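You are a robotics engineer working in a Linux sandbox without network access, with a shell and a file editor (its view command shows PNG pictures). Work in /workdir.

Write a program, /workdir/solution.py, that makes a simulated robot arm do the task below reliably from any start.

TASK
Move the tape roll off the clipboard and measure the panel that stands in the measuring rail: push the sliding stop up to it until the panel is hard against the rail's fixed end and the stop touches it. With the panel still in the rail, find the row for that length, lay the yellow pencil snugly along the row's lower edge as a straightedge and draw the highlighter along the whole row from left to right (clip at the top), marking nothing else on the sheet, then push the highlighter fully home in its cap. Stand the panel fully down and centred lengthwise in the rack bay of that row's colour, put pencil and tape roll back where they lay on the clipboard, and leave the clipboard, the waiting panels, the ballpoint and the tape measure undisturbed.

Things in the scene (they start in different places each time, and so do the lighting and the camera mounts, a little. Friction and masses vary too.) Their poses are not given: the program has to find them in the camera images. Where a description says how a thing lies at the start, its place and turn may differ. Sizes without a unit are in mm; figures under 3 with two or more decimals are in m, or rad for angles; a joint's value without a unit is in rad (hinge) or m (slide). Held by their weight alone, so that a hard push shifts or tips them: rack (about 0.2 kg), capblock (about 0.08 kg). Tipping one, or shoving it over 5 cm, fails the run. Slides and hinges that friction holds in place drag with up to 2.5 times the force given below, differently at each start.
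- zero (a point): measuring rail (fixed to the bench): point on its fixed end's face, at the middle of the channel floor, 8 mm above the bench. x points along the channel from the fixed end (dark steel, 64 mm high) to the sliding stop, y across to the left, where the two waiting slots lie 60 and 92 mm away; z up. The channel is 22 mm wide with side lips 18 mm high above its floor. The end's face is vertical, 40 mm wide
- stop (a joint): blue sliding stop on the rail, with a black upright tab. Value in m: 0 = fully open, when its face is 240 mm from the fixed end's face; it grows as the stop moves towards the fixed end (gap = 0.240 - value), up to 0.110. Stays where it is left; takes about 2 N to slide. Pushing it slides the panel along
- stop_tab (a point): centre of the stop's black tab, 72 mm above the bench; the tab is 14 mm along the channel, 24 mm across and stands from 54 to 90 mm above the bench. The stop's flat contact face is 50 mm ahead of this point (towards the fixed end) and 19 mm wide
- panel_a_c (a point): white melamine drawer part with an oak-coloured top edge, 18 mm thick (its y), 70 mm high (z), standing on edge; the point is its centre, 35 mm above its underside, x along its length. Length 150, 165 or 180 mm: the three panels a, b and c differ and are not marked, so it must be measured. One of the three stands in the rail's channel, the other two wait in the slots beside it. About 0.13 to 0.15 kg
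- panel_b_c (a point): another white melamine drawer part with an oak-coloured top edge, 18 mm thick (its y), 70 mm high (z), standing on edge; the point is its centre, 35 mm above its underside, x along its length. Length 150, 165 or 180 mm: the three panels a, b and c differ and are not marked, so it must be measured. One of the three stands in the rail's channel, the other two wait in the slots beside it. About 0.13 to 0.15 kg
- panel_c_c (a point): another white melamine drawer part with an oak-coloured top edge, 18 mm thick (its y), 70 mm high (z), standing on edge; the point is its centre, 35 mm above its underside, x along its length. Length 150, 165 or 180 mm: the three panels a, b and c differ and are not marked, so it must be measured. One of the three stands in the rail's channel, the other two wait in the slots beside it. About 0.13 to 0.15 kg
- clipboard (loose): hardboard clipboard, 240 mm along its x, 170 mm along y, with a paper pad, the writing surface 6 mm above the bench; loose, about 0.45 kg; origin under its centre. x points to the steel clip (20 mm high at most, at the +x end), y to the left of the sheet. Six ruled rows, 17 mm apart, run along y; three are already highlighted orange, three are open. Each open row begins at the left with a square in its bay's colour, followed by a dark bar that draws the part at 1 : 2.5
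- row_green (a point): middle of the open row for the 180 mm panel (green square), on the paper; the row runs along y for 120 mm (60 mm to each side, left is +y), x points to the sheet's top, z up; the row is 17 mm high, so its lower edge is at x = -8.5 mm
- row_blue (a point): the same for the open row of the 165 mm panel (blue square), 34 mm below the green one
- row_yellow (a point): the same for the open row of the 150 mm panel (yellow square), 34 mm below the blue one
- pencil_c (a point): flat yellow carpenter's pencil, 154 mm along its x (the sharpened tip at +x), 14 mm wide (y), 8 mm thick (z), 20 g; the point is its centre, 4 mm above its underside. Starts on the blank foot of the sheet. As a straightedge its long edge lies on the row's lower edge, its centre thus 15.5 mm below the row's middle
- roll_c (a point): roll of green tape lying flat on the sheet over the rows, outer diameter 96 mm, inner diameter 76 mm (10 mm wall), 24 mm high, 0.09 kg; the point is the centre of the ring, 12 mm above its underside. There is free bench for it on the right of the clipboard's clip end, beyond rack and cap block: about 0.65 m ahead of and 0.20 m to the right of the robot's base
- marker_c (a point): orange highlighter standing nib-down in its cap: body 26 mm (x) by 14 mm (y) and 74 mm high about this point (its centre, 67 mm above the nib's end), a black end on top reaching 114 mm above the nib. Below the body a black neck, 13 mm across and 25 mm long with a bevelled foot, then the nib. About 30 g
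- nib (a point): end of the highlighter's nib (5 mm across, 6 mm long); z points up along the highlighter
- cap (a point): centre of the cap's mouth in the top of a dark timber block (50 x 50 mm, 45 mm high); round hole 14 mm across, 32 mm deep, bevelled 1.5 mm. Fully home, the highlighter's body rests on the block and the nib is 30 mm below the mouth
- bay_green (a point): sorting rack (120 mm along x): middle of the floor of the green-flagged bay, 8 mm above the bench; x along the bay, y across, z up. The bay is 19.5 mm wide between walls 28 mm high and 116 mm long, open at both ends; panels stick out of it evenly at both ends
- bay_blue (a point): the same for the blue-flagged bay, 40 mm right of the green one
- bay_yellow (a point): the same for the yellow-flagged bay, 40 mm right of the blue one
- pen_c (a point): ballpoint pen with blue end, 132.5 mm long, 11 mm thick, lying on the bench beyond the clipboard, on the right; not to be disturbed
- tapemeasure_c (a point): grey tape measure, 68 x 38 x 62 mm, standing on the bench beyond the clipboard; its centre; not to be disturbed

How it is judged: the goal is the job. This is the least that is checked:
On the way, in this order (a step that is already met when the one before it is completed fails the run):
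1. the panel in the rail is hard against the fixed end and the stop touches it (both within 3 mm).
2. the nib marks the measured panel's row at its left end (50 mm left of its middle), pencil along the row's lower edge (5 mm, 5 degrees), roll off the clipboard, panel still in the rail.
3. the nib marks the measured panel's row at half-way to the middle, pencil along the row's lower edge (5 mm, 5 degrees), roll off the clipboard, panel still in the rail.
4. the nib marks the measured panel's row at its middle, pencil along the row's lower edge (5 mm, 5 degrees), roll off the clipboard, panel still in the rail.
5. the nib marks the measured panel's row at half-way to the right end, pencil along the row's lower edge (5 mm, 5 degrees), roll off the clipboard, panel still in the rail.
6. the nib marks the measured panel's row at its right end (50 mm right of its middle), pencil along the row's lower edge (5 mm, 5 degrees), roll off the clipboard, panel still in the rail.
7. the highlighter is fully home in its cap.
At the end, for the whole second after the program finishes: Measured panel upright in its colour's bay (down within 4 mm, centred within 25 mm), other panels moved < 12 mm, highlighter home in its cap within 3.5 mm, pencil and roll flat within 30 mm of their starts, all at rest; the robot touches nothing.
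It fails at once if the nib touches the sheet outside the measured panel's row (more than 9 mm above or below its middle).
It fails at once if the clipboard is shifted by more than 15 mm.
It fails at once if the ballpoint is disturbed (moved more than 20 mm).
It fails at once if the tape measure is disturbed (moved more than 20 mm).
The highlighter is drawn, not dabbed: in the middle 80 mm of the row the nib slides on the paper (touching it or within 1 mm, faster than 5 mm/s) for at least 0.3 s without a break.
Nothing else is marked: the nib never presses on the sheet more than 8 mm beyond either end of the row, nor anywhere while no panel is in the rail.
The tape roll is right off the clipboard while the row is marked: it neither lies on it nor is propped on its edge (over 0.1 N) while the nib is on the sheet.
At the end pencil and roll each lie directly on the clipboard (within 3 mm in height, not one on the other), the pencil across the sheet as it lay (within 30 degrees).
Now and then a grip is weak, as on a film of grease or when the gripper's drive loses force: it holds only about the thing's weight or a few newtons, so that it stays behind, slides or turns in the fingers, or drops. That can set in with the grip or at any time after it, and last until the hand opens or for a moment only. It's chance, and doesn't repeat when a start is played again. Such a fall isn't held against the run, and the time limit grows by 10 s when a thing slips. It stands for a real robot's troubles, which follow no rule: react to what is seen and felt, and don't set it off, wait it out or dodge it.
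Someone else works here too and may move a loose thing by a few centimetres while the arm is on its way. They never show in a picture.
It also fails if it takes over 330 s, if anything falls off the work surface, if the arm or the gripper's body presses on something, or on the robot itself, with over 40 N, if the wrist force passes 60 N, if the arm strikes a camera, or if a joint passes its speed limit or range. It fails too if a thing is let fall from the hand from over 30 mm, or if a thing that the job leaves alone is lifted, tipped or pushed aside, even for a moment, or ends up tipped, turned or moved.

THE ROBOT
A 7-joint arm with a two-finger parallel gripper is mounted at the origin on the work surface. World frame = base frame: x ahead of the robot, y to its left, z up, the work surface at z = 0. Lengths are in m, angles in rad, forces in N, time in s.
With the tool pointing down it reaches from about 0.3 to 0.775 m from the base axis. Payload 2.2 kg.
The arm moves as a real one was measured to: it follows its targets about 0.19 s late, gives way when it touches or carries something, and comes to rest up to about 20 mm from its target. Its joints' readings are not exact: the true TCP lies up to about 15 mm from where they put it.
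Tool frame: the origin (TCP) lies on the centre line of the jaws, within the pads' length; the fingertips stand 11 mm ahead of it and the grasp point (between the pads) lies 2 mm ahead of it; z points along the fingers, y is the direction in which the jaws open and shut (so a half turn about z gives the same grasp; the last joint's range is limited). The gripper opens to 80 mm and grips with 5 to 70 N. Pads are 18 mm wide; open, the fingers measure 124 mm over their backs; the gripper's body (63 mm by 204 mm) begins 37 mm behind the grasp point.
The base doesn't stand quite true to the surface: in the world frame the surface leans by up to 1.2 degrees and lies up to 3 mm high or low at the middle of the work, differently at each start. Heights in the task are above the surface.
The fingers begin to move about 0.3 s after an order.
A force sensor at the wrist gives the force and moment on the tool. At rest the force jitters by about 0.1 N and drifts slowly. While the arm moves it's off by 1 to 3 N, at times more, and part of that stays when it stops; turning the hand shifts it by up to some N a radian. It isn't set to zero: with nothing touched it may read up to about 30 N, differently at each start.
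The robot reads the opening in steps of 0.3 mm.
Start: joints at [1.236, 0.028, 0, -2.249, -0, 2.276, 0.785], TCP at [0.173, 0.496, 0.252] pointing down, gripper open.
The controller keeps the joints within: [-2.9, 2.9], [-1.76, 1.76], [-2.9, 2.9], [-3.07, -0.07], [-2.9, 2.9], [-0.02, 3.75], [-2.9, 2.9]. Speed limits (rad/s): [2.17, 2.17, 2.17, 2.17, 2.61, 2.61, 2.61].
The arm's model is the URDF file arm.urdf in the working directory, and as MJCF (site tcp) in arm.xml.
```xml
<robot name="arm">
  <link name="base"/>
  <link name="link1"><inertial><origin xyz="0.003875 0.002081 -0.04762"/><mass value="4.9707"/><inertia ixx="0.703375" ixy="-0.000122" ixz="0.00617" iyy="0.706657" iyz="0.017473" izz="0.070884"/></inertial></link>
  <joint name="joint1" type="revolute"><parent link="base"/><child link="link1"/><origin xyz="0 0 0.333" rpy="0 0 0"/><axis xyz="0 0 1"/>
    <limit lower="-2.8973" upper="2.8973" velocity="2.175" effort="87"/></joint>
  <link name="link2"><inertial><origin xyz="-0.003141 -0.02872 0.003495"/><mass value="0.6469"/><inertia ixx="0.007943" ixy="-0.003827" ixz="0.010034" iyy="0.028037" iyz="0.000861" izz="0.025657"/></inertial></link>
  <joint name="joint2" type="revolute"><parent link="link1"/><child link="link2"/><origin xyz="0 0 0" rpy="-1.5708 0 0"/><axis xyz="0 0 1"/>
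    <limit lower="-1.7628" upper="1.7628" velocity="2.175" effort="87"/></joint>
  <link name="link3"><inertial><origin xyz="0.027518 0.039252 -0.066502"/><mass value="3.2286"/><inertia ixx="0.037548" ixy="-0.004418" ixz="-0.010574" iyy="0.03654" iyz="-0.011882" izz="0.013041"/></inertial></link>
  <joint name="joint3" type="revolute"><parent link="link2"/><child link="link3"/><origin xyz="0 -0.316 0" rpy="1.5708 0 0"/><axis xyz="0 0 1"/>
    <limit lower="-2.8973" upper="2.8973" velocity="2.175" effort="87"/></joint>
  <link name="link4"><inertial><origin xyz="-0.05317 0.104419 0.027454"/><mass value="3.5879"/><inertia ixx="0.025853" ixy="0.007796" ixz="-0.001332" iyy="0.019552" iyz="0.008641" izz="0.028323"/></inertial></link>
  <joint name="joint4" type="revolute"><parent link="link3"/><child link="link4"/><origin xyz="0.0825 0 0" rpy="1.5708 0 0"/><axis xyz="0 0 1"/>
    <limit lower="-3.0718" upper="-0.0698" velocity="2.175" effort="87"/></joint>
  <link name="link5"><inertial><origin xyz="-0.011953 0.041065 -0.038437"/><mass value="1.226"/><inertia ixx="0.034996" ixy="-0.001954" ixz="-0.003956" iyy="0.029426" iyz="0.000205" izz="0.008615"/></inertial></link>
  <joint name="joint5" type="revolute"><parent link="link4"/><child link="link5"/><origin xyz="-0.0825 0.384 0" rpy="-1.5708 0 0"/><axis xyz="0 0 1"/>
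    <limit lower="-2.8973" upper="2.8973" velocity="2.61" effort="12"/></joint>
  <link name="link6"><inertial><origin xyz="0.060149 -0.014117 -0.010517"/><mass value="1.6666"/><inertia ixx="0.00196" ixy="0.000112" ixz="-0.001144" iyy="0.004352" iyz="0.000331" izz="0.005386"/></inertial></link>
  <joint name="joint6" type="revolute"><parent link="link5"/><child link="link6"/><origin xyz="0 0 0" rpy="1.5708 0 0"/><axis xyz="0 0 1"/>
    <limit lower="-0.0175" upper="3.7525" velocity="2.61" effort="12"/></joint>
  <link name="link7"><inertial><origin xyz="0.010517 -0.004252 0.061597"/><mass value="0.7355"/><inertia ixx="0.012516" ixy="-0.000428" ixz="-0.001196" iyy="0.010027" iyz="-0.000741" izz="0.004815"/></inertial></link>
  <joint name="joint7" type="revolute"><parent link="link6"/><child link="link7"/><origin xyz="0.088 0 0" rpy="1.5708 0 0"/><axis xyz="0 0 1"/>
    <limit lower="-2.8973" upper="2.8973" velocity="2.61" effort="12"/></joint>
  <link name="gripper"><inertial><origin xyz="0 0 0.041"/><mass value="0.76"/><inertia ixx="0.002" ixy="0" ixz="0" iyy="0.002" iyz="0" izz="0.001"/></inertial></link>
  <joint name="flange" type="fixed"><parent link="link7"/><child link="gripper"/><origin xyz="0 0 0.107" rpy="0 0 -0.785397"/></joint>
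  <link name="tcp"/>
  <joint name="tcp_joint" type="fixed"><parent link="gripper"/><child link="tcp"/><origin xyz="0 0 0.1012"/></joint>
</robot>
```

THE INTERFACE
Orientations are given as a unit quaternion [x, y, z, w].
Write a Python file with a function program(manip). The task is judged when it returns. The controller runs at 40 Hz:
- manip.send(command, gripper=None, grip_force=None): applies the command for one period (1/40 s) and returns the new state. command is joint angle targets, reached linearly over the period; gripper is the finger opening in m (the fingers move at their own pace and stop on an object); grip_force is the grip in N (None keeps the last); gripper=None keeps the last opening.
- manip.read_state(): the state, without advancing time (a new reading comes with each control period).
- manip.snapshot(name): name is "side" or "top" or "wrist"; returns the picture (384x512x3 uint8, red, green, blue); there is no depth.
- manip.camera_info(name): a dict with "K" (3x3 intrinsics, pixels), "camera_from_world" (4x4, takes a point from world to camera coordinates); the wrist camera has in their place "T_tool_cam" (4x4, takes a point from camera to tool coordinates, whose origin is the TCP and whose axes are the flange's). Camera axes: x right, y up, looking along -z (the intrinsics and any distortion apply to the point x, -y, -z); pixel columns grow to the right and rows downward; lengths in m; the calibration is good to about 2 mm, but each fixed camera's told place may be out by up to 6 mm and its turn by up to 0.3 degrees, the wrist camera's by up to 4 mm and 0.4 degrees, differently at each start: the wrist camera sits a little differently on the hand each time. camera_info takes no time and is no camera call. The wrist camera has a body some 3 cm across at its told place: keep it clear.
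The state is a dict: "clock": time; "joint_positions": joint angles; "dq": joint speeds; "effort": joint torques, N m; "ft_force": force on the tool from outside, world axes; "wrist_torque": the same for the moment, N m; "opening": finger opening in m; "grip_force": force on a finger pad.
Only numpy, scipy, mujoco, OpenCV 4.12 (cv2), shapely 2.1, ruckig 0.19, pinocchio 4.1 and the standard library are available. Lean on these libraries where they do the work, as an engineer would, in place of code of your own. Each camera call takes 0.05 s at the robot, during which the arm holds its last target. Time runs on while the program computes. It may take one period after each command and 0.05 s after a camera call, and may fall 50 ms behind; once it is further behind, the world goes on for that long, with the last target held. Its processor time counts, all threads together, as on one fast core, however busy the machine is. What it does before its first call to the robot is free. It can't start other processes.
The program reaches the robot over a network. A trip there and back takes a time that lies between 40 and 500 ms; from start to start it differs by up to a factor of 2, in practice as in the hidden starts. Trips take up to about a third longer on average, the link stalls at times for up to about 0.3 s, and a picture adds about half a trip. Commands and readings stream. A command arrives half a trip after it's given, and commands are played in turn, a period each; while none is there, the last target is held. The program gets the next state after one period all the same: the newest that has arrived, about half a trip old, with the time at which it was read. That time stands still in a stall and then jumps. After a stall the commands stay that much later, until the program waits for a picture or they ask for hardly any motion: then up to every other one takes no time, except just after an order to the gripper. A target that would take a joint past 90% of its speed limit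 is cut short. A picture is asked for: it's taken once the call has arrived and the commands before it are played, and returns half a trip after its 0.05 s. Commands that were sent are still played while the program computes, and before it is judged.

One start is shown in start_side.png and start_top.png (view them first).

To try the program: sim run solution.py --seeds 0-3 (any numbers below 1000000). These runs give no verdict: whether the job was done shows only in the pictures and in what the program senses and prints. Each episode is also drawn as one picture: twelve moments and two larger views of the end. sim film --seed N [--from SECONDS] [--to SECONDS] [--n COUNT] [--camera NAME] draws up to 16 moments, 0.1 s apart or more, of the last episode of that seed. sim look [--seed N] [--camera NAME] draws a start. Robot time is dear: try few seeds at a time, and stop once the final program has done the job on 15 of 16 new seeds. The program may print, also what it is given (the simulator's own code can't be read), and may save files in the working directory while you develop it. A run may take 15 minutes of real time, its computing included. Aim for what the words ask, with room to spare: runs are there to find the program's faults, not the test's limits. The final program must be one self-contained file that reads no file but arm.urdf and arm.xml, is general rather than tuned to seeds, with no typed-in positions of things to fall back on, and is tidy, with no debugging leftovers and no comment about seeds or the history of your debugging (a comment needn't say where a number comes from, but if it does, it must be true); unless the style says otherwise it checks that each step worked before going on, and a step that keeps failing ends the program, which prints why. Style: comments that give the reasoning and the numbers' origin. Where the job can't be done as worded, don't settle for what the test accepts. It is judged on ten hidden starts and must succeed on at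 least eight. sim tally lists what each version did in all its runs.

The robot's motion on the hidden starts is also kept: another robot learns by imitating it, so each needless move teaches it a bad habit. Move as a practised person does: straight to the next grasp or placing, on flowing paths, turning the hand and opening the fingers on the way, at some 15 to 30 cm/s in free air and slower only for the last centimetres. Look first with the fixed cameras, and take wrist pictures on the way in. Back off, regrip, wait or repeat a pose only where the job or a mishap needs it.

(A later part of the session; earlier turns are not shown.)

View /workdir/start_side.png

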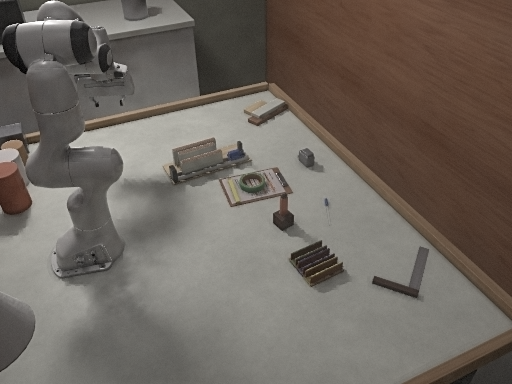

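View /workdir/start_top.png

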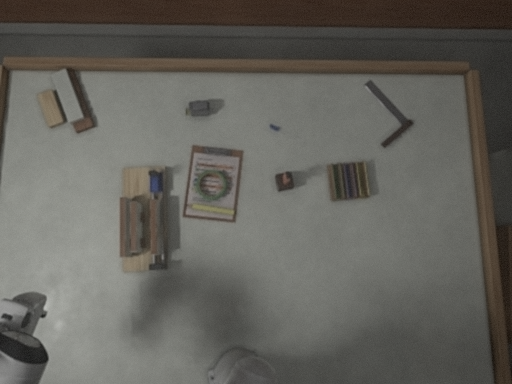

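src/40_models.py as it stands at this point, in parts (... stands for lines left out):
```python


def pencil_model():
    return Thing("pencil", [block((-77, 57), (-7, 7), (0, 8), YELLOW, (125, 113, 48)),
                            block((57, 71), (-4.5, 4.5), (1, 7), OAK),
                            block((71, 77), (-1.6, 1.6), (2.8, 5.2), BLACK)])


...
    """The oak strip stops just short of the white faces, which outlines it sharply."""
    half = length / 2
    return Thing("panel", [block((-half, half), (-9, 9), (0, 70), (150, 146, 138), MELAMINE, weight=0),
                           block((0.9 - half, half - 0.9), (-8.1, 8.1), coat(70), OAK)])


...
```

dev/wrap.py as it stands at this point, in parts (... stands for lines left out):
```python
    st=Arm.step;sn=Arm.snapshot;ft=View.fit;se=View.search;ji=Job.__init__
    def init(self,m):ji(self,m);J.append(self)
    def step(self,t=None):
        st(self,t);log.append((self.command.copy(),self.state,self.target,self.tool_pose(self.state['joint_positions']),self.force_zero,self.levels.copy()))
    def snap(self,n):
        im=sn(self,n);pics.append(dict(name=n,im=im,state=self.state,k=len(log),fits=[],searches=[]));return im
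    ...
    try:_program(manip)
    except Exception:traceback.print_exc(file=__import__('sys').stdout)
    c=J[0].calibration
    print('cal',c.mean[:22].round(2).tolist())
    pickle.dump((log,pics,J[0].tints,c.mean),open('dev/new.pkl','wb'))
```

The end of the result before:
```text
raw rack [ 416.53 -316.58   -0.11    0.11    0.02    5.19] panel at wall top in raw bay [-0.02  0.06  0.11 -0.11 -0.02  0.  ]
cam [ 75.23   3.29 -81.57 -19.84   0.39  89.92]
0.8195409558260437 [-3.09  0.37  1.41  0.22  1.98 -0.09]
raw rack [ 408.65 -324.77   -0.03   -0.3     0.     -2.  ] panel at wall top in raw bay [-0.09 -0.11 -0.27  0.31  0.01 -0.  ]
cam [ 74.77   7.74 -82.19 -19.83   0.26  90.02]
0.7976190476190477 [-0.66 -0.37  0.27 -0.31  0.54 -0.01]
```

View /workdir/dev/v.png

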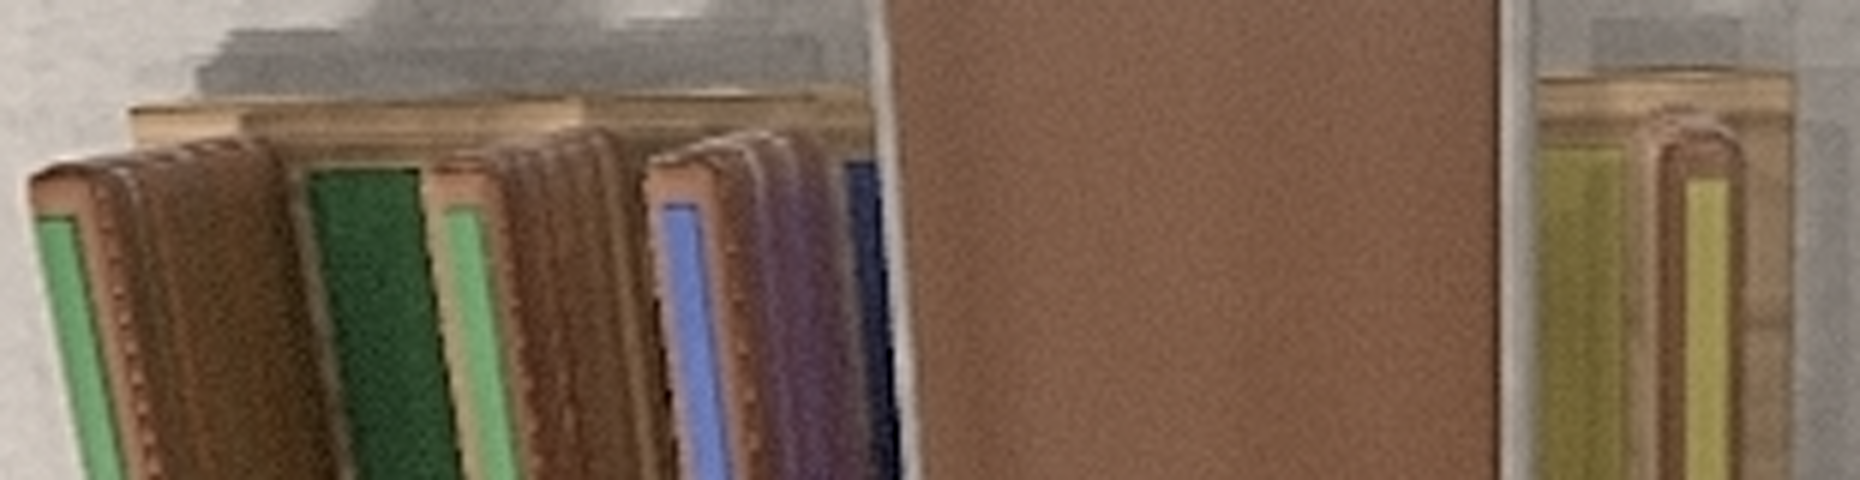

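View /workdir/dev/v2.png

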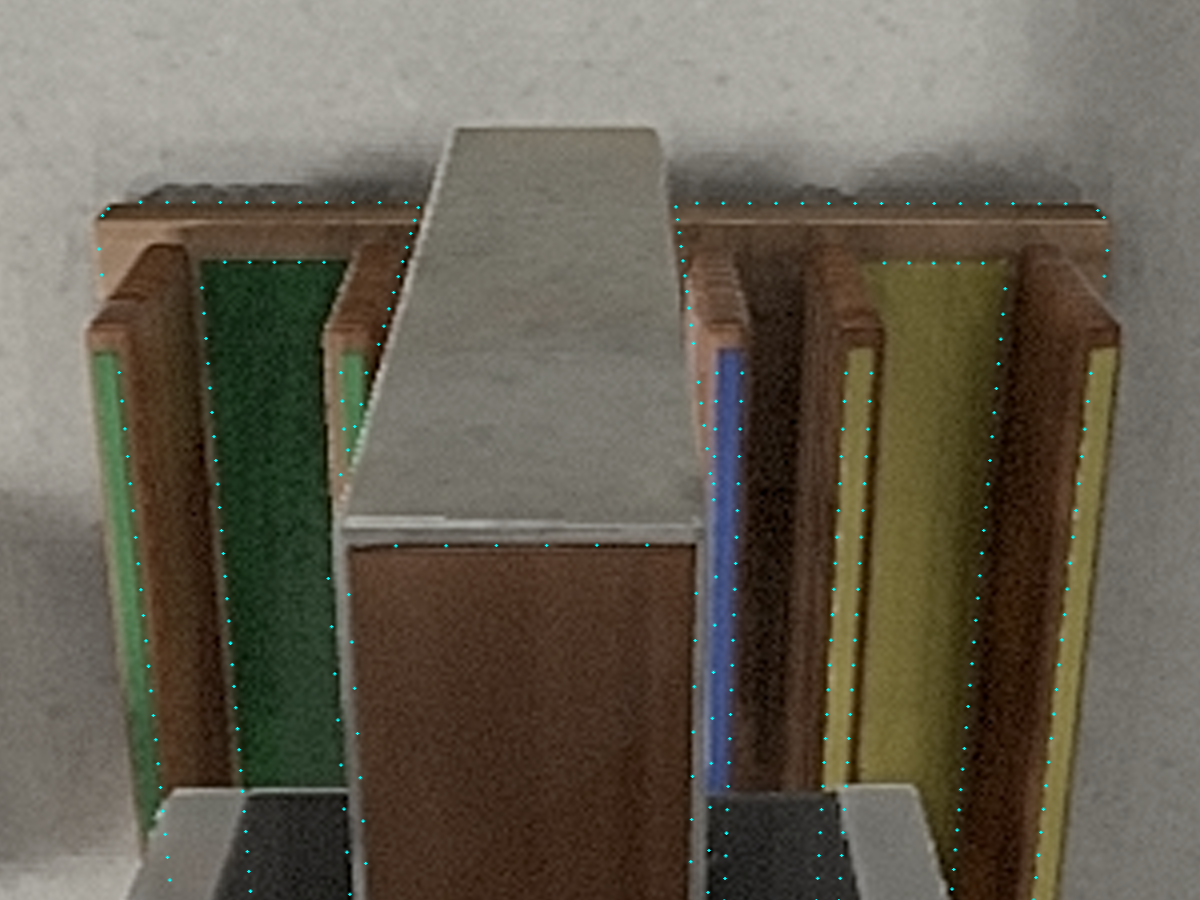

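```bash
cd /workdir; python3 - <<'E'
s=open('src/20_arm.py').read()
a=s.index("    def track_friction");b=s.index("    # -- motion");s=s[:a]+s[b:]
s=s.replace('''the network's delay. The friction levels drift with the pose, so they are tracked from the
    torque readings.''','''the network's delay, and the arm stays soft in contact (about 0.6 N per mm).''')
s=s.replace("[-.37, -.4, .25, .8, -.07, -.13, 0.]","[-.27, -.44, .37, .81, -.12, -.09, 0.]").replace("[.92, 1.21, .7, .91, .83, .73, .54]","[.89, 1.2, .7, .91, .83, .73, .52]")
s=s.replace("        self.levels = self.BIAS + np.outer([-1, 1], self.FRICTION)  # torques that move a joint -, +\n","")
s=s.replace("        self.free = False               # nothing is touched, so friction may be learned\n","        self.press = 0.                 # N, downwards\n        self.pressing = 0.              # the same, ramped\n").replace("        self.free_for = 0.\n","")
s=s.replace('''        """The weight that the arm's own gravity compensation leaves to the springs."""
        torque = self.kinematics(q)[1][2] * self.payload * GRAVITY''','''        """The load that the arm's own gravity compensation leaves to the springs."""
        torque = self.kinematics(q)[1][2] * (self.payload * GRAVITY - self.pressing)''')
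s=s.replace('''        low, high = self.levels
        torque = ((high + low) / 2 + self.lean * (high - low) / 2 + damper @ dq''','''        self.pressing += np.clip(self.press - self.pressing, -0.5, 0.5)
        torque = (self.BIAS + self.lean * self.FRICTION + damper @ dq''')
s=s.replace("        old, self.state = self.state, self.manip.send(","        self.state = self.manip.send(").replace("        self.track_friction(old, self.state)\n","")
s=s.replace("until=None, free=True","until=None").replace(" `free` is False where contact is expected.","").replace("        self.free = free\n","")
s=s.replace('''    def still(self):
        return all(np.abs(s["dq"]).max() < 0.008 for s in list(self.recent)[-3:])

''','')
s=s.replace('"""Measured less modelled torque. Valid after a picture: all commands are played then."""','"""Measured less modelled torque; near zero once the last command shows in the readings."""')
a=s.index("    def rest(");b=s.index("    def snapshot")
s=s[:a]+'''    def rest(self):
        """Wait until the readings, which trail the commands by a trip, show the arm at rest."""
        def settled():
            return (self.pressing == self.press and np.abs(self.resting_residual()).max() < 0.3
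                    and all(np.abs(s["dq"]).max() < 0.01 for s in list(self.recent)[-3:]))
        self.wait(0.15)
        self.wait(1.5, settled)

'''+s[b:]
open('src/20_arm.py','w').write(s)
s=open('src/40_models.py').read()
s=s.replace("(-8.1, 8.1)","(-8.25, 8.25)")
s=s.replace('''    return Thing("pencil", [block((-77, 57), (-7, 7), (0, 8), YELLOW, (125, 113, 48)),
                            block((57, 71), (-4.5, 4.5), (1, 7), OAK),
                            block((71, 77), (-1.6, 1.6), (2.8, 5.2), BLACK)])''','''    """Fitted by its yellow barrel, whose middle is 10 mm behind the pencil's."""
    return Thing("pencil", [block((-77, 57), (-7, 7), (0, 8), YELLOW, (125, 113, 48)),
                            block((57, 71), (-4.5, 4.5), (1, 7), (155, 120, 95), weight=0),
                            block((71, 77), (-1.6, 1.6), (2.8, 5.2), BLACK, weight=0)])''')
open('src/40_models.py','w').write(s)
s=open('src/50_scene.py').read()
s=s.replace('''        self.mean = np.r_[np.zeros(20), np.degrees([-vertical[1], vertical[0]])]
        # The stated tolerances; the wrist joints' readings were seen to be out by a degree or two.
''','''        # The joints' errors start from what this filter typically finds for this arm.
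        typical = [0., .25, .2, .1, 1.45, -1.25, -2.7]
        self.mean = np.r_[typical, np.zeros(13), np.degrees([-vertical[1], vertical[0]])]
        # For the cameras and the bench these follow from the stated tolerances.
''').replace("[.4, .3, .4, .4, 1.2, 1.2, 2.,","[.4, .3, .4, .4, .8, .8, 1.2,")
s=s.replace('''    def see_fingertips''','''    def forget(self, thing):
        """Stop treating `thing` as a landmark, as when it is picked up."""
        self.landmarks.pop(thing, None)

    def see_fingertips''')
open('src/50_scene.py','w').write(s)
E
cat > src/60_job.py <<'E'

# ---------------------------------------------------------------- the job

class Mishap(Exception):
    """Something went wrong that another try may put right."""


# Parts of the hand as seen from above: x and y extents and depth of the lowest point, in the tool frame.
HAND = [((-32, 32), (-102, 102), -35),  # body
        ((56, 92), (-13, 23), -63),     # camera
        ((-11, 11), (-40, 40), 11)]     # fingers, opened to OPEN
OPEN = 36          # clears everything gripped here, yet fits inside the roll and beside the waiting panels
REACH = 775
TRIES = 4
TAB_TO_TCP = 57 + 11.5  # from the stop's face to its tab's back, and from the fingers' side to the TCP
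CAP_MOUTH, CAP_DEPTH = 45, 30
PEN_GRIP = 88      # above the nib: on the highlighter's body, with its top clear of the hand's body
PANEL_GRIP = 60    # above the underside: the whole pad on the panel, the hand's body above the stop
WALL_HEIGHT = 28


class Job:
    def __init__(self, manip):
        self.arm = Arm(manip)
        self.rail, self.stop, self.rack = rail_model(), stop_model(), rack_model()
        self.clipboard, self.pencil, self.roll = clipboard_model(), pencil_model(), roll_model()
        self.cap_block, self.highlighter = cap_block_model(), highlighter_model()
        self.panel, self.length = None, None
        self.things = []      # everything on the bench
        self.homes = {}       # where pencil and roll lay, in the clipboard's frame
        self.seen_closely = set()
        self.tints = {}
        self.calibration = None
        self.held, self.in_hand, self.grip_width = None, None, None

    def say(self, text):
        print(f"{self.arm.state['clock']:5.1f} s  {text}")

    def run(self):
        """The hand starts beside the rail, so the measuring comes before the roll."""
        self.survey()
        self.repeat("measuring", self.measure)
        self.repeat("parking the tape roll", self.park_roll)
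        self.repeat("marking the row", self.mark_row)
        self.repeat("racking the panel", self.rack_panel)
        self.repeat("returning the pencil", lambda: self.lay_pencil(lambda: self.homes[self.pencil], 8))
        self.repeat("returning the tape roll", self.return_roll)

    def repeat(self, what, action):
        """Run a step, and again from a fresh look after a mishap."""
        for _ in range(TRIES):
            try:
                return action()
            except Mishap as mishap:
                self.say(f"{what}: {mishap}")
                self.let_go()
                self.arm.fingers(OPEN)
                self.arm.wait(0.6)
        raise Failure(f"{what} failed {TRIES} times")

    # -- looking

    def survey(self):
        """Find everything roughly in the top picture, and calibrate what can be before moving."""
        arm = self.arm
        arm.wait(0.1)
        images = {name: arm.snapshot(name) for name in ("wrist", "top")}
        self.calibration = Calibration(arm, arm.find_vertical())
        self.calibration.see_fingertips(images["wrist"])
        for name, image in images.items():  # both show mostly bare bench
            self.tints[name] = np.median(image[80:300, 100:400].reshape(-1, 3), 0)
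        view = View(images["top"], self.tints["top"], self.calibration.intrinsics["top"], self.calibration.camera(None))
        found = []

        def find(model, centre, span, turns, likeness, reach=REACH):
            model.pose = centre
            view.search(model, span, turns, 5, found, reach)
            if view.search(model, 15, (-5, -2.5, 0, 2.5, 5), 2.5, found) < likeness:
                raise Failure(f"the top camera does not show the {model.name}")
            found.append(model)
            return model

        # The most distinctive things come first, and are then masked out.
        workspace, roughly_square = (shift(520), (270, 520)), range(-24, 25, 8)
        loaded_rail = find(loaded_rail_model(), *workspace, roughly_square, 0.4)
        self.clipboard.pose = find(loaded_clipboard_model(), *workspace, roughly_square, 0.3).pose
        self.rack.pose = find(rack_model(), *workspace, roughly_square, 0.4).pose
        self.cap_block.pose = find(capped_highlighter_model(), *workspace, (-30, 0, 30), 0.5).pose
        self.highlighter.pose = raised(self.cap_block.pose, CAP_MOUTH - CAP_DEPTH)
        beyond = self.clipboard.pose @ shift(230)
        tape_measure = find(tape_measure_model(), beyond, (120, 260), range(0, 180, 30), 0, np.inf)
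        pen_end = find(pen_end_model(), beyond, (140, 320), (-20, 0, 20), 0, np.inf)
        # Its clear barrel hardly shows, so keep away from wherever it could lie.
        pen = Thing("ballpoint", [block((-40, 40), (-130, 130), (0, 11), GREY)], shift(*pen_end.pose[:3, 3] / MM))

        for thing, turns in ((self.roll, [0]), (self.pencil, (-6, -3, 0, 3, 6))):
            thing.pose = self.clipboard.pose @ lying(0, 0, PAPER, np.pi / 2)
            if view.search(thing, (115, 50), turns, 2.5) < 0.25:
                raise Failure(f"the top camera does not show the {thing.name} on the clipboard")
            self.homes[thing] = inv(self.clipboard.pose) @ thing.pose

        self.rail.pose = loaded_rail.pose
        for thing, model in ((self.clipboard, None), (self.rail, loaded_rail)):
            self.calibration.see(view, thing, thing.pose, [self.roll, self.pencil], (2.5, 2), model)
        self.things = [self.rail, self.clipboard, self.roll, self.pencil, self.rack, self.cap_block,
                       self.highlighter, tape_measure, pen]

    def look(self):
        """A wrist picture from where the arm is."""
        arm = self.arm
        arm.wait(0.15)
        image = arm.snapshot("wrist")
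        joints = np.array(arm.state["joint_positions"])
        view = View(image, self.tints["wrist"], self.calibration.intrinsics["wrist"], self.calibration.camera(joints))
        view.joints = joints
        view.blind = view.covered([fingers_model(arm.opening).at(arm.pose)])
        self.check_grip()
        return view

    def around(self, view, thing):
        """The other things in the picture, which may hide `thing` or form its background."""
        if self.held:
            self.held.pose = self.arm.pose @ self.in_hand
        return [other for other in self.things if other is not thing
                and (other is self.held or view.sees(view.project(other.points())).any())]

    def see_landmark(self, view, thing, span=60, turns=range(-20, 21, 5), hidden_by=()):
        """Find a landmark near where it was and calibrate on it; False if it is not there."""
        others = self.around(view, thing)
        guess = thing.at(thing.pose)
        view.search(guess, span, turns, 2, [*hidden_by, *filter(None, [self.held])])
        return self.calibration.see(view, thing, guess.pose, others, enough=0.45)

    def see_clipboard(self, view):
        """Find the clipboard; what lies on it keeps its place on it."""
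        riders = {thing: inv(self.clipboard.pose) @ thing.pose for thing in (self.pencil, self.roll)
                  if thing is not self.held and self.on_clipboard(thing.pose)}
        if not (self.see_landmark(view, self.clipboard, 14, (-2, 0, 2), riders)
                or self.see_landmark(view, self.clipboard)):
            raise Failure("the wrist camera does not show the clipboard")
        for thing, place in riders.items():
            thing.pose = self.clipboard.pose @ place

    def on_clipboard(self, pose):
        return np.all(np.abs(offset(self.clipboard.pose, pose)[:2]) < (120, 85))

    def see_flat(self, view, thing, span):
        """Find pencil or roll, on the clipboard or the bench; False if it is not there."""
        def level(pose):
            return lying(*pose[:2, 3] / MM, PAPER * self.on_clipboard(pose), yaw_of(pose))

        guess, hidden_by = thing.at(level(thing.pose)), list(filter(None, [self.held]))
        others = self.around(view, thing)
        if thing is self.roll:
            likeness = view.search(guess, span, [0], 2, hidden_by)
        elif (likeness := view.search(guess, span, range(-12, 13, 4), 2, hidden_by)) < 0.8:
            view.search(guess, span, range(-90, 90, 6), 3, hidden_by)
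            likeness = view.search(guess, 9, range(-4, 5, 2), 2, hidden_by)
        guess.pose = level(guess.pose)
        share, _ = view.fit(guess, spread(5, 5, 0, 0, 0, 3 * (thing is self.pencil)), others, (5, 3, 2))
        if likeness < 0.5 or share < 0.4:
            return False
        thing.pose = guess.pose
        if thing is self.pencil:
            self.orient_pencil(view)
        return True

    def orient_pencil(self, view):
        """The barrel looks the same from both ends; the dark lead tells which is the tip."""
        def lead_contrast(pose):
            points = apply(pose, np.array([[74.5, y, 5] for y in (-5, 0, 5)]) * MM)
            if not view.sees(view.project(points)).all():
                return None
            left, lead, right = view.colours_at(points, (1, 3)).mean(2)[0]
            return 1 - lead / max(left, right)

        reverse = self.pencil.pose @ lying(-20, 0, 0, np.pi)
        ahead, behind = lead_contrast(self.pencil.pose), lead_contrast(reverse)
        if (ahead or 0) < 0.25 and (behind is None) != (ahead is None and behind is None) * 2 and (behind or 0) > 0.45:
            self.pencil.pose = reverse

    # -- moving about

    def hand_parts(self, tool):
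        """Outline (mm) and lowest height of each part of the hand, and of what it holds."""
        parts = [apply(tool, np.array([[x, y, depth] for x in xs for y in ys]) * MM) for xs, ys, depth in HAND]
        if self.held:
            parts.append(apply(tool @ self.in_hand, self.held.corners.reshape(-1, 3)))
        return [(corners[:, :2] / MM, corners[:, 2].min() / MM) for corners in parts]

    def obstacles(self):
        return [(thing.footprint(), thing.heights()[1]) for thing in self.things if thing is not self.held]

    def clearance(self, tool, obstacles):
        """Sideways room in mm between the hand's body or camera and anything that reaches up to them."""
        return min([MultiPoint(outline).convex_hull.distance(footprint)
                    for outline, low in self.hand_parts(tool)[:2]
                    for footprint, top in obstacles if top > low - 6], default=np.inf)

    def roomiest(self, grips, poses, enough):
        """The first of `grips` that leaves `enough` room at all `poses`, or else the roomiest."""
        obstacles = self.obstacles()
        return max(grips, key=lambda grip: min(enough, *(self.clearance(pose @ grip, obstacles) for pose in poses)))

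    def route(self, goal, opening=None):
        """Waypoints to `goal`: straight there, but arching over whatever is in the way."""
        start, obstacles = self.arm.target, self.obstacles()
        travel, rotation = goal[:3, 3] - start[:3, 3], rotvec(goal @ inv(start))
        parts = []
        for share in np.linspace(0, 1, 7):
            tool = turn(*share * rotation) @ start
            tool[:3, 3] = start[:3, 3] + share * travel
            parts.append(self.hand_parts(at_height(tool, 0)))
        cruise = 0
        for sweep in zip(*parts):
            swept = MultiPoint(np.vstack([outline for outline, _ in sweep])).convex_hull
            low = min(low for _, low in sweep)
            cruise = max([cruise] + [top + 18 - low for footprint, top in obstacles if swept.distance(footprint) < 15])
        path = []
        if height_of(start) < cruise - 5:
            path.append(Via(at_height(start, cruise), speed=250, blend=22))
        path.append(Via(at_height(goal, max(cruise, height_of(goal))), blend=15, opening=opening))
        if height_of(goal) < cruise:
            path.append(Via(goal, speed=250))
        return path

    def go(self, *path, limit=None):
        """Move, watching the grip; True if something pushed up against the hand with `limit` N."""
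        def halt():
            return self.grip_lost() or (limit is not None and self.arm.force()[2] > limit)
        halted = self.arm.move(*path, until=halt)
        self.check_grip()
        return halted

    def rise(self, height):
        self.go(Via(raised(self.arm.target, height)))

    # -- gripping

    def grip_lost(self):
        return self.held is not None and self.arm.opening < self.grip_width - 2

    def check_grip(self):
        if self.grip_lost():
            raise Mishap(f"the {self.held.name} slipped out of the fingers")

    def grasp(self, thing, tool, width, force, mass, clear):
        """Come down to `tool` from `clear` mm above it, and close on a part `width` mm thick."""
        arm = self.arm
        arm.tare()
        if self.go(Via(raised(tool, clear), speed=250, blend=clear), Via(tool, speed=110), limit=7):
            raise Mishap("the fingers came down on something")
        arm.fingers(0, force)
        arm.wait(0.4)
        arm.wait(1.5, lambda: arm.state["grip_force"] > 0.7 * force or arm.opening < width - 3)
        if abs(arm.opening - width) > 3:
            raise Mishap(f"the fingers closed to {arm.opening:.0f} mm instead of {width}")
        # Closing centres the thing between the pads and squares it up to them, but does not
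        # undo the hand's small errors along the pads.
        self.in_hand = shift(*offset(arm.pose, tool) * [1, 0, 1]) @ inv(tool) @ thing.pose
        self.held, self.grip_width, arm.payload = thing, arm.opening, mass
        self.calibration.forget(thing)

    def release(self):
        """Open the fingers, which set off 0.3 s after the order."""
        self.arm.fingers(OPEN)
        self.arm.wait(0.3)
        self.check_grip()
        self.let_go()
        self.arm.wait(0.25)

    def let_go(self):
        if self.held:
            self.held.pose = self.arm.pose @ self.in_hand
        self.held, self.arm.payload, self.arm.press = None, 0., 0.

    def tool_for(self, pose):
        """Tool pose that puts the held thing at `pose`."""
        return pose @ inv(self.in_hand)

    def see_in_hand(self, view, prior):
        """Check how the held thing sits in the fingers, and allow for it."""
        thing, tool = self.held, self.arm.pose
        others = self.around(view, thing)
        expected = thing.pose
        share, _ = view.fit(thing, prior, others, (8, 5, 3, 2))
        self.say(f"{thing.name} in hand {share:.2f} {difference(expected, thing.pose).round(1)}")
        if np.abs(difference(expected, thing.pose)).max() > 2.5:
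            self.in_hand = inv(tool) @ thing.pose

    # -- measuring

    def find_panels(self, view):
        """The three panels with their lengths; the one in the channel comes first."""
        along, across = np.arange(-25, 250, 0.5), np.linspace(-3, 3, 5)
        spans = []
        for slot in SLOTS:
            points = np.array([[x, slot + y, FLOOR + 70] for x in along for y in across]) * MM
            colours = view.colours_at(apply(self.rail.pose, points), (len(along), len(across))).mean(1) + 15
            redness = np.clip(np.log(colours[:, 0] / colours[:, 1]), 0.05, 0.35)
            # The oak strip is a red stretch that begins and ends with a step.
            step = np.convolve(redness, np.repeat([3., -3.], 6), "same")
            step[:6] = step[-6:] = 0
            total = np.cumsum(redness - 0.22) - step
            score = total[None] - total[:, None]
            score[np.abs(along[None] - along[:, None] - 165) > 28] = -np.inf
            spans.append(along[list(np.unravel_index(score.argmax(), score.shape))])
        seen = np.diff(spans).ravel()
        # The camera's height is not calibrated yet, so go by the three lengths' proportions.
        lengths = min(permutations(ROW_X), key=lambda lengths: np.ptp(seen / lengths))
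        if np.ptp(seen / lengths) > 0.05:
            raise Mishap(f"the panels look {seen} mm long, which fits no arrangement")
        return [panel_model(length).at(self.rail.pose @ shift(np.mean(span), slot, FLOOR))
                for length, span, slot in zip(lengths, spans, SLOTS)], lengths

    def see_rail(self, view):
        """Find rail, panels and stop; returns the length the panel in the channel seems to have."""
        rail, stop = self.rail, self.stop
        loaded = loaded_rail_model().at(rail.pose)
        view.search(loaded, 35, (-4, -2, 0, 2, 4), 2.5)
        rail.pose = loaded.pose
        panels, lengths = self.find_panels(view)
        guesses = {thing: inv(view.pose) @ thing.pose for thing in (*panels, rail)}
        for thing, guess in guesses.items():
            if not self.calibration.see(view, thing, view.pose @ guess, panels if thing is rail else []):
                raise Mishap(f"the wrist camera does not show the {thing.name}")
        stop.pose = rail.pose @ shift(195)
        if view.search(stop, (65, 20), [0], 2) < 0.4:
            raise Mishap("the wrist camera does not show the stop")
        view.fit(stop, spread(4, 2, 0, 0, 0, 0), [rail], (4, 2))
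        self.panel = panels[0]
        self.things = [thing for thing in self.things if thing.name not in ("panel", "stop")] + [*panels, stop]
        return lengths[0]

    def measure(self):
        """Push the stop up to the panel, and read the length from where it comes to a halt."""
        arm, rail = self.arm, self.rail

        def pushing(gap):
            """The closed fingers on the back of the tab."""
            return rail.pose @ shift(gap + TAB_TO_TCP, 0, 72) @ DOWN

        self.go(*self.route(rail.pose @ shift(228, 30, 325) @ DOWN))  # the whole rail is in view from here
        looks_like = self.see_rail(self.look())
        behind = pushing(offset(rail.pose, self.stop.pose)[0] + 12)
        arm.fingers(0, 40)
        self.go(Via(raised(behind, 60), blend=45), Via(behind, speed=150))
        arm.tare()
        # Aim far enough through the end for the push to well exceed the drag of stop and
        # panel (6 N at most), so that a halt can only be the fixed end.
        for through in (20, 30, 40, 50):
            self.go(Via(pushing(looks_like - through), speed=100))
            arm.rest()
            push = arm.force() @ rail.pose[:3, 0]
            if push > 9:
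                break
        gap = offset(rail.pose, arm.pose)[0] - TAB_TO_TCP
        self.go(Via(pushing(gap + 5), speed=120))
        self.stop.pose = rail.pose @ shift(gap)
        if push < 9 or abs(gap - looks_like) > 6:
            raise Mishap(f"the stop halted at {gap:.0f} mm with {push:.0f} N, but the panel looks {looks_like} mm long")
        self.length = looks_like
        self.calibration.forget(self.panel)
        self.panel.pose = rail.pose @ shift(self.length / 2, 0, FLOOR)
        self.say(f"stop home with {push:.0f} N at {gap:.1f} mm: the {self.length} mm panel, {COLOUR_NAME[self.length]}")

    # -- roll and pencil

    def find_flat(self, thing, grip):
        """Hover over pencil or roll and find it; returns the tool pose that grips it."""
        for _ in range(TRIES):
            self.go(*self.route(raised(grip(), 100), OPEN))
            view = self.look()
            if self.on_clipboard(thing.pose):
                self.see_clipboard(view)
            if self.see_flat(view, thing, 60):
                self.note_home(thing)
                tool = grip()
                if apart(tool, self.arm.target) < 55 and np.linalg.norm(rotvec(inv(tool) @ self.arm.target)) < 0.5:
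                    return tool
            else:
                self.go(Via(at_height(self.arm.target, 330)))
                if not self.see_flat(self.look(), thing, 200):
                    raise Failure(f"the {thing.name} is nowhere to be seen")
        raise Failure(f"cannot get a close look at the {thing.name}")

    def note_home(self, thing):
        """The first close look gives a thing's place more exactly than the top camera did."""
        if thing not in self.seen_closely:
            self.seen_closely.add(thing)
            place = inv(self.clipboard.pose) @ thing.pose
            if apart(place, self.homes[thing]) > 20:
                # It has lain in two places now; half-way is near both.
                self.say(f"the {thing.name} has been moved by {apart(place, self.homes[thing]):.0f} mm")
                place[:2, 3] = (place[:2, 3] + self.homes[thing][:2, 3]) / 2
            self.homes[thing] = place

    def set_down(self, pose, lift):
        """Carry the held thing to `pose`, let it down the last `lift` mm gently, and release it."""
        tool = self.tool_for(pose)
        self.go(*self.route(raised(tool, lift)), Via(raised(tool, -1), speed=45))
        self.release()

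    def take_roll(self, *goals):
        """Pinch its wall with the jaws along x, where the hand's body has room.

        The fingertips stay 11 mm up, above the pencil that may lie next to it.
        """
        def grip():
            self.roll.pose = lying(*self.roll.pose[:3, 3] / MM, yaw_of(self.clipboard.pose) + np.pi / 2)
            places = [lying(*pose[:3, 3] / MM, yaw_of(self.roll.pose)) for pose in (self.roll.pose, *goals)]
            return self.roll.pose @ self.roomiest([shift(0, side, 22) @ DOWN for side in (43, -43)], places, 15)
        self.grasp(self.roll, self.find_flat(self.roll, grip), 10, 40, 0.09, 26)

    def parking_place(self):
        """Bare bench for the held roll, as near as may be to where the task says there is some."""
        obstacles = self.obstacles()
        places = [(x, y) for x in range(340, 730, 10) for y in range(-480, 200, 10) if 400 < np.hypot(x, y) < 730]
        for x, y in sorted(places, key=lambda place: np.hypot(place[0] - 650, place[1] + 200)):
            # 48 mm is the roll's radius; the rest is room for errors and for the panel's overhang.
            if all(Point(x, y).distance(footprint) > 48 + 32 for footprint, _ in obstacles):
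                pose = lying(x, y, 0, yaw_of(self.roll.pose))
                if self.clearance(self.tool_for(pose), obstacles) > 30:
                    return pose
        raise Failure("there is no free place for the tape roll")

    def park_roll(self):
        self.take_roll()
        self.set_down(self.parking_place(), 20)

    def return_roll(self):
        self.take_roll(self.clipboard.pose @ self.homes[self.roll])
        home = self.clipboard.pose @ self.homes[self.roll]
        self.set_down(lying(*home[:2, 3] / MM, PAPER, yaw_of(self.roll.pose)), 20)
        self.rise(100)
        view = self.look()
        self.see_clipboard(view)
        if not self.see_flat(view, self.roll, 40) or apart(self.roll.pose, home) > 10:
            raise Mishap("it does not lie where it was put")
        self.say(f"tape roll back, {apart(self.roll.pose, home):.1f} mm from its place")

    def pencil_goal(self, place):
        """`place` on the clipboard, with the tip pointing the way that needs the least turning."""
        goal = at_height(self.clipboard.pose @ place, PAPER)
        return goal @ turn(z=np.pi * (goal[:3, 0] @ self.pencil.pose[:3, 0] < 0))

    def lay_pencil(self, place, tolerance):
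        """Lay the pencil at `place()` on the clipboard, within `tolerance` mm across and degrees."""
        def grip():
            # As near its middle as leaves the hand's body room; the camera goes on the left.
            goal = self.pencil_goal(place())
            flip = turn(z=np.pi * (yaw_of(goal) < 0))
            grips = [shift(along, 0, 12.5) @ flip @ DOWN for along in (-4, -19, 11, -34, 26)]
            return self.pencil.pose @ self.roomiest(grips, (self.pencil.pose, goal), 10)

        self.grasp(self.pencil, self.find_flat(self.pencil, grip), 14, 25, 0.02, 20)
        self.set_down(self.pencil_goal(place()), 14)
        self.rise(95)
        view = self.look()
        self.see_clipboard(view)
        if not self.pencil_lies_at(view, place(), tolerance):
            raise Mishap("the pencil does not lie true")

    def pencil_lies_at(self, view, place, tolerance):
        if not self.see_flat(view, self.pencil, 30):
            return False
        along, across, *_, angle = difference(self.pencil_goal(place), self.pencil.pose)
        self.say(f"pencil lies {across:+.1f} mm across, {along:+.1f} mm along, {angle:+.1f} degrees from its place")
        return max(abs(across), abs(angle), abs(along) / 2) < tolerance

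    # -- highlighter

    def straightedge(self):
        """The pencil's place with its long edge on the row's lower edge."""
        return lying(ROW_X[self.length] - 15.5, 0, PAPER, np.pi / 2)

    def mark_row(self):
        self.repeat("laying the straightedge", lambda: self.lay_pencil(self.straightedge, 2.2))
        drawn = self.repeat("drawing", self.draw)
        self.repeat("capping the highlighter", self.recap)
        if not drawn:
            raise Mishap("the straightedge has been moved")

    def see_capped(self, view):
        """Find the cap block and the highlighter in it; returns how far in mm that is from home."""
        cap, pen, home = self.cap_block, self.highlighter, CAP_MOUTH - CAP_DEPTH
        both = capped_highlighter_model().at(cap.pose)
        view.search(both, 60, [0], 2)
        cap.pose, pen.pose = both.pose, raised(both.pose, home)
        if not self.see_landmark(view, cap, 14, range(-42, 43, 6), [pen]):
            raise Failure("the wrist camera does not show the cap block")

        def fitted(height, yaw, reaches):
            guess = pen.at(lying(*cap.pose[:2, 3] / MM, height, yaw))
            share, _ = view.fit(guess, spread(.3, .3, 4, 1, 1, 6, pivot=(0, 0, 20)), [cap], reaches)
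            return share, height_of(guess.pose), yaw_of(guess.pose)

        # It may stand turned in its cap, or part of the way out.
        for height in home + np.arange(0, 31, 8):
            best = max(fitted(height, yaw, (6,)) for yaw in np.radians(range(-75, 91, 15)))
            share, height, yaw = fitted(*best[1:], (5, 3, 2))
            if share > 0.55:
                pen.pose = lying(*cap.pose[:2, 3] / MM, height if height > home + 2 else home, yaw)
                return height - home
        raise Failure("the highlighter is not in its cap")

    def take_highlighter(self):
        pen = self.highlighter
        for _ in range(TRIES):
            hover = lying(*self.cap_block.pose[:2, 3] / MM, 185, yaw_of(self.clipboard.pose)) @ DOWN
            self.go(*self.route(hover, OPEN))
            self.see_capped(self.look())
            if apart(pen.pose, hover) < 40:
                break
        self.grasp(pen, pen.pose @ shift(z=PEN_GRIP) @ DOWN, 14, 45, 0.03, 48)

    def see_highlighter_in_hand(self, view):
        self.see_in_hand(view, spread(1, .1, 4, .1, 3, .1, pivot=(0, 0, PEN_GRIP)))

    def draw(self):
        """One stroke along the row; False, with nothing marked, if the straightedge is out of place."""
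        arm = self.arm

        def nib(across, height):
            # Half a millimetre above the middle leaves the neck 2.5 mm clear of the pencil.
            return self.tool_for(self.clipboard.pose @ shift(ROW_X[self.length] + 0.5, across, PAPER + height))

        self.take_highlighter()
        self.go(*self.route(nib(59, 32)))
        view = self.look()
        self.see_clipboard(view)
        self.see_highlighter_in_hand(view)
        if not self.pencil_lies_at(view, self.straightedge(), 3.5):
            return False
        arm.tare()
        self.go(Via(nib(59, 8), speed=100, blend=4), Via(nib(59, -1), speed=25))
        arm.press = 1.5
        for depth in (1, 3, 5, 7, 9):
            if depth > 1:
                self.go(Via(nib(59, -depth), speed=25))
            arm.rest()
            if arm.force(6)[2] > 0.9:
                break
        else:
            raise Failure("the nib does not reach the paper")
        self.say(f"nib {arm.force(6).round(1)} {offset(nib(59, 0), arm.pose).round(1)}")
        self.go(Via(nib(-59, -depth), speed=90))
        arm.rest()
        self.say(f"nib {arm.force(6).round(1)} {offset(nib(-59, 0), arm.pose).round(1)}")
        arm.press = 0
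        return True

    def recap(self):
        arm, cap = self.arm, self.cap_block

        def nib(height):
            return self.tool_for(lying(*cap.pose[:2, 3] / MM, CAP_MOUTH + height, yaw))

        if self.held:
            yaw = yaw_of(self.clipboard.pose)
            for _ in range(TRIES):
                self.go(*self.route(nib(25)))
                view = self.look()
                if not self.see_landmark(view, cap):
                    raise Failure("the wrist camera does not show the cap block")
                self.see_highlighter_in_hand(view)
                arm.tare()
                blocked = self.go(Via(nib(5), speed=90, blend=3), Via(nib(0.5 - CAP_DEPTH), speed=45), limit=3.5)
                if not blocked or offset(nib(0), arm.pose)[2] > 15:
                    break
                self.say("the highlighter caught on the cap's rim")
            else:
                raise Failure("the highlighter does not go into its cap")
        else:
            self.take_highlighter()
            yaw = yaw_of(self.highlighter.pose)
            self.go(Via(nib(-CAP_DEPTH), speed=45))
        arm.press = 6
        arm.wait(0.5)
        arm.press = 0
        arm.wait(0.1)
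        self.release()
        self.rise(80)
        proud = self.see_capped(self.look())
        if proud > 2:
            raise Mishap(f"it stands {proud:.0f} mm proud")
        self.say(f"highlighter home ({proud:+.1f} mm)")

    # -- panel

    def bay(self):
        return self.rack.pose @ shift(0, BAY_Y[self.length], FLOOR)

    def take_panel(self):
        """By its top edge; off centre if the hand's body would otherwise meet the highlighter at the rack."""
        panel = self.panel
        grips = [shift(along, 0, PANEL_GRIP) @ DOWN for along in (0, 15, -15, 30, -30, 45, -45, 58, -58)]
        grip = self.roomiest(grips, [self.bay()], 15)
        self.go(*self.route(raised(panel.pose @ grip, 110), OPEN))
        if not self.see_landmark(self.look(), panel, 30, range(-3, 4)):
            raise Failure("the panel does not stand where it can be gripped")
        self.grasp(panel, panel.pose @ grip, 18, 60, 0.14, 30)

    def lower_into_bay(self):
        """The bay leaves 0.75 mm a side. If the panel lands on a wall, feel for the gap to either side."""
        arm = self.arm

        def panel_at(height, aside=0.):
            return self.tool_for(self.bay() @ shift(0, aside, height))

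        def height():
            return offset(self.bay(), arm.pose @ self.in_hand)[2]

        arm.tare()
        self.go(Via(panel_at(WALL_HEIGHT + 5), speed=90), Via(panel_at(WALL_HEIGHT + 4), speed=90))
        side = None
        for aside in (0, 1.1, -1.1, 2.2, -2.2, 3.3, -3.3):
            if aside:
                self.go(Via(panel_at(WALL_HEIGHT + 2, side * aside), speed=80))
                arm.rest()
            self.go(Via(panel_at(-2, (side or 0) * aside), speed=40), limit=3)
            arm.rest()
            self.say(f"bay {aside} {arm.force(6).round(1)} {difference(self.bay(), arm.pose @ self.in_hand).round(1)}")
            if height() < WALL_HEIGHT - 8:
                break
            side = side or 1
        else:
            raise Failure("the panel does not go into its bay")
        if height() > 1.5:
            self.go(Via(panel_at(-4, (side or 0) * aside), speed=40))

    def rack_panel(self):
        self.take_panel()
        self.go(*self.route(self.tool_for(raised(self.bay(), WALL_HEIGHT + 27))))
        view = self.look()
        if not self.see_landmark(view, self.rack):
            raise Failure("the wrist camera does not show the rack")
        self.see_in_hand(view, spread(2, .5, 4, .05, 4, .3, pivot=(0, 0, PANEL_GRIP)))
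        self.lower_into_bay()
        self.release()
        self.rise(95)
        view = self.look()
        self.panel.pose = self.bay()
        share, _ = view.fit(self.panel, spread(5, 1, 5, .2, 1, .5), self.around(view, self.panel), (8, 5, 3, 2))
        along, _, up = offset(self.bay(), self.panel.pose)
        if share < 0.5 or up > 3.5:
            raise Mishap("the panel does not stand down in its bay")
        self.say(f"panel in the {COLOUR_NAME[self.length]} bay, {along:+.1f} mm from its middle, {up:+.1f} mm from its floor")


def program(manip):
    job = Job(manip)
    try:
        job.run()
    except Failure as failure:
        job.say(f"giving up: {failure}")
    else:
        job.say("done")
E
python3 - <<'E'
s=open('/workdir/src/60_job.py').read()
a=s.index("            if not view.sees(view.project(points)).all():");b=s.index("    # -- moving about")
s=s[:a]+'''            if not view.sees(view.project(points)).all():
                return 0.3  # out of view: between a lead and none
            left, lead, right = view.colours_at(points, (1, 3)).mean(2)[0]
            return 1 - lead / max(left, right)

        reverse = self.pencil.pose @ lying(-20, 0, 0, np.pi)
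        if lead_contrast(reverse) > lead_contrast(self.pencil.pose) + 0.2:
            self.pencil.pose = reverse

'''+s[b:]
s=s.replace("self.go(Via(panel_at(WALL_HEIGHT + 5), speed=90), Via(panel_at(WALL_HEIGHT + 4), speed=90))","self.go(Via(panel_at(WALL_HEIGHT + 5), speed=90))")
open('/workdir/src/60_job.py','w').write(s)
s=open('/workdir/src/50_scene.py').read()
s=s.replace("model=None):","model=None, enough=0.3):").replace("and learn from it; returns the share of edges found.","and learn from it, if `enough` of its edges are found.").replace("        if share < 0.3:\n            return share","        if share < enough:\n            return False").replace("        return share\n","        return True\n")
open('/workdir/src/50_scene.py','w').write(s)
s=open('/workdir/dev/wrap.py').read()
s=s.replace("self.levels.copy()","np.zeros((2,7))").replace("c.mean[:22].round(2).tolist()","c.mean[np.r_[:13,19:22]].round(2).tolist()")
open('/workdir/dev/wrap.py','w').write(s)
E
bash dev/run.sh 1 2 3 4
```

```text
seed 1: ran (22.73 s, 0.85 s of it while the program computed)
  peaks (forces smoothed over 0.04 s; joint_speed as a share of its limit): {'wrist_N': 34.75, 'joint_speed': 0.3}
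  printed:
      8.8 s  measuring: the stop halted at 156 mm with 14 N, but the panel looks 150 mm long
     16.7 s  measuring: the stop halted at 185 mm with 31 N, but the panel looks 150 mm long
     19.1 s  measuring: the panels look [148.  163.5 164.5] mm long, which fits no arrangement
     20.7 s  measuring: the panels look [148.  156.  160.5] mm long, which fits no arrangement
     21.3 s  giving up: measuring failed 4 times
    cal [-0.03, 0.19, 0.22, 0.16, 2.12, -0.82, -2.74, 3.2, -0.6, -1.28, 0.01, 0.03, 0.11, 0.42, -0.06, 0.97]
seed 1 drawn, picture: /workdir/pics/film_34_1.png
1 run
seed 2: ran (146.8 s, 4.15 s of it while the program computed)
  peaks (forces smoothed over 0.04 s; joint_speed as a share of its limit): {'wrist_N': 14.84, 'joint_speed': 0.64}; upsets: ['rack was moved 19 mm at 122.4 s']
  printed:
      9.2 s  stop home with 14 N at 183.2 mm: the 180 mm panel, green
     26.1 s  pencil lies -1.1 mm across, +2.1 mm along, -0.0 degrees from its place
     33.6 s  highlighter in hand 0.79 [-0.5 -0.3 -2.  -0.1 -0.2 -0. ]
     33.6 s  pencil lies +1.4 mm across, +25.9 mm along, -0.1 degrees from its place
     35.9 s  highlighter in hand 0.92 [-0.2 -0.2 -0.7 -0.1  0.4 -0. ]
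     40.0 s  highlighter home (-0.5 mm)
     40.0 s  marking the row: the straightedge has been moved
     48.1 s  pencil lies +0.2 mm across, +0.3 mm along, +0.0 degrees from its place
     55.3 s  highlighter in hand 0.69 [-2.3 -0.2 -4.  -0.   1.3 -0. ]
     55.3 s  pencil lies +0.3 mm across, +25.7 mm along, +0.2 degrees from its place
     57.7 s  highlighter in hand 0.81 [0.3 0.1 1.4 0.  0.5 0. ]
     61.7 s  highlighter home (+0.2 mm)
     61.7 s  marking the row: the straightedge has been moved
     69.6 s  pencil lies -0.1 mm across, +0.7 mm along, -0.1 degrees from its place
     75.0 s  drawing: the highlighter slipped out of the fingers
     81.4 s  highlighter in hand 0.64 [-2.5 -0.2 -3.7 -0.   1.4 -0. ]
     81.4 s  pencil lies +0.6 mm across, +25.1 mm along, +0.1 degrees from its place
     83.7 s  highlighter in hand 0.79 [0.3 0.1 1.2 0.  0.4 0. ]
     87.8 s  highlighter home (-0.2 mm)
     87.8 s  marking the row: the straightedge has been moved
     95.8 s  pencil lies +0.0 mm across, +0.5 mm along, -0.0 degrees from its place
    103.0 s  highlighter in hand 0.60 [-3.  -0.3 -3.6 -0.1  1.5 -0. ]
    103.0 s  pencil lies -0.6 mm across, +0.0 mm along, +0.1 degrees from its place
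    105.2 s  nib [-1.3  0.4  1.5] [-1.5  0.2  3.3]
    107.8 s  nib [-0.8  0.8  0.6] [-1.4 -1.1  3.5]
    109.7 s  highlighter in hand 0.86 [ 0.4  0.   1.1 -0.   0.2  0. ]
    113.8 s  highlighter home (-0.6 mm)
    123.2 s  panel in hand 1.00 [-0.3  0.2  1.2 -0.   0.3 -0. ]
    125.7 s  bay 0 [-0.4  0.3  1.3] [-0.1  0.1 -1.7 -0.   0.  -0. ]
    127.5 s  panel in the green bay, -0.0 mm from its middle, -2.6 mm from its floor
    135.6 s  pencil lies -1.3 mm across, -0.9 mm along, -0.2 degrees from its place
    145.0 s  tape roll back, 1.9 mm from its place
    145.0 s  done
    cal [0.09, 0.45, 0.02, 0.3, 1.39, -1.12, -2.88, 0.03, -1.83, -3.1, -0.02, -0.04, -0.24, 1.57, 0.56, -0.49]
seed 2 drawn, picture: /workdir/pics/film_35_2.png
1 run
seed 3: ran (74.07 s, 2.04 s of it while the program computed)
  peaks (forces smoothed over 0.04 s; joint_speed as a share of its limit): {'wrist_N': 15.2, 'joint_speed': 0.65}; upsets: ['rack was moved 25 mm at 14.6 s']
  printed:
      8.9 s  stop home with 14 N at 184.7 mm: the 180 mm panel, green
     23.6 s  pencil lies +0.6 mm across, -0.1 mm along, +0.2 degrees from its place
     31.6 s  highlighter in hand 0.95 [-1.2 -0.3 -0.9 -0.1  0.2 -0. ]
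     31.6 s  pencil lies +0.4 mm across, -4.0 mm along, +0.2 degrees from its place
     33.6 s  nib [-0.8 -1.   2.9] [-0.8  0.   0.2]
     36.2 s  nib [-0.3  0.2  1.9] [-0.6 -2.4  0.3]
     39.0 s  highlighter in hand 0.80 [-1.6 -0.2 -1.  -0.   0.7 -0. ]
     43.0 s  highlighter home (-1.1 mm)
     52.2 s  panel in hand 1.00 [-0.2  0.2  1.2 -0.   0.2  0.1]
     54.9 s  bay 0 [-0.4  0.4  0.5] [-0.2  0.2 -1.2 -0.   0.  -0. ]
     56.6 s  panel in the green bay, -1.6 mm from its middle, -3.8 mm from its floor
     64.8 s  pencil lies -1.3 mm across, +0.3 mm along, +0.0 degrees from its place
     72.5 s  tape roll back, 1.7 mm from its place
     72.5 s  done
    cal [-0.02, 0.32, 0.2, 0.12, 1.46, -1.06, -2.81, -0.12, 0.91, -0.01, 0.03, 0.24, -0.11, -0.49, 0.12, -1.4]
seed 3 drawn, picture: /workdir/pics/film_36_3.png
1 run
seed 4: ran (18.14 s, 0.8 s of it while the program computed)
  peaks (forces smoothed over 0.04 s; joint_speed as a share of its limit): {'wrist_N': 45.2, 'joint_speed': 0.38}
  printed:
     10.5 s  measuring: the stop halted at 199 mm with 41 N, but the panel looks 150 mm long
     13.0 s  measuring: the panels look [137. 137. 154.] mm long, which fits no arrangement
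     14.6 s  measuring: the panels look [137.  137.  154.5] mm long, which fits no arrangement
     16.0 s  measuring: the panels look [137.  137.  154.5] mm long, which fits no arrangement
     16.7 s  giving up: measuring failed 4 times
    cal [-0.44, -0.0, -0.04, 0.41, 2.2, -1.12, -2.69, 0.53, 2.37, -4.19, -0.17, -0.06, 0.02, -1.45, -0.27, 0.58]
seed 4 drawn, picture: /workdir/pics/film_37_4.png
1 run
```

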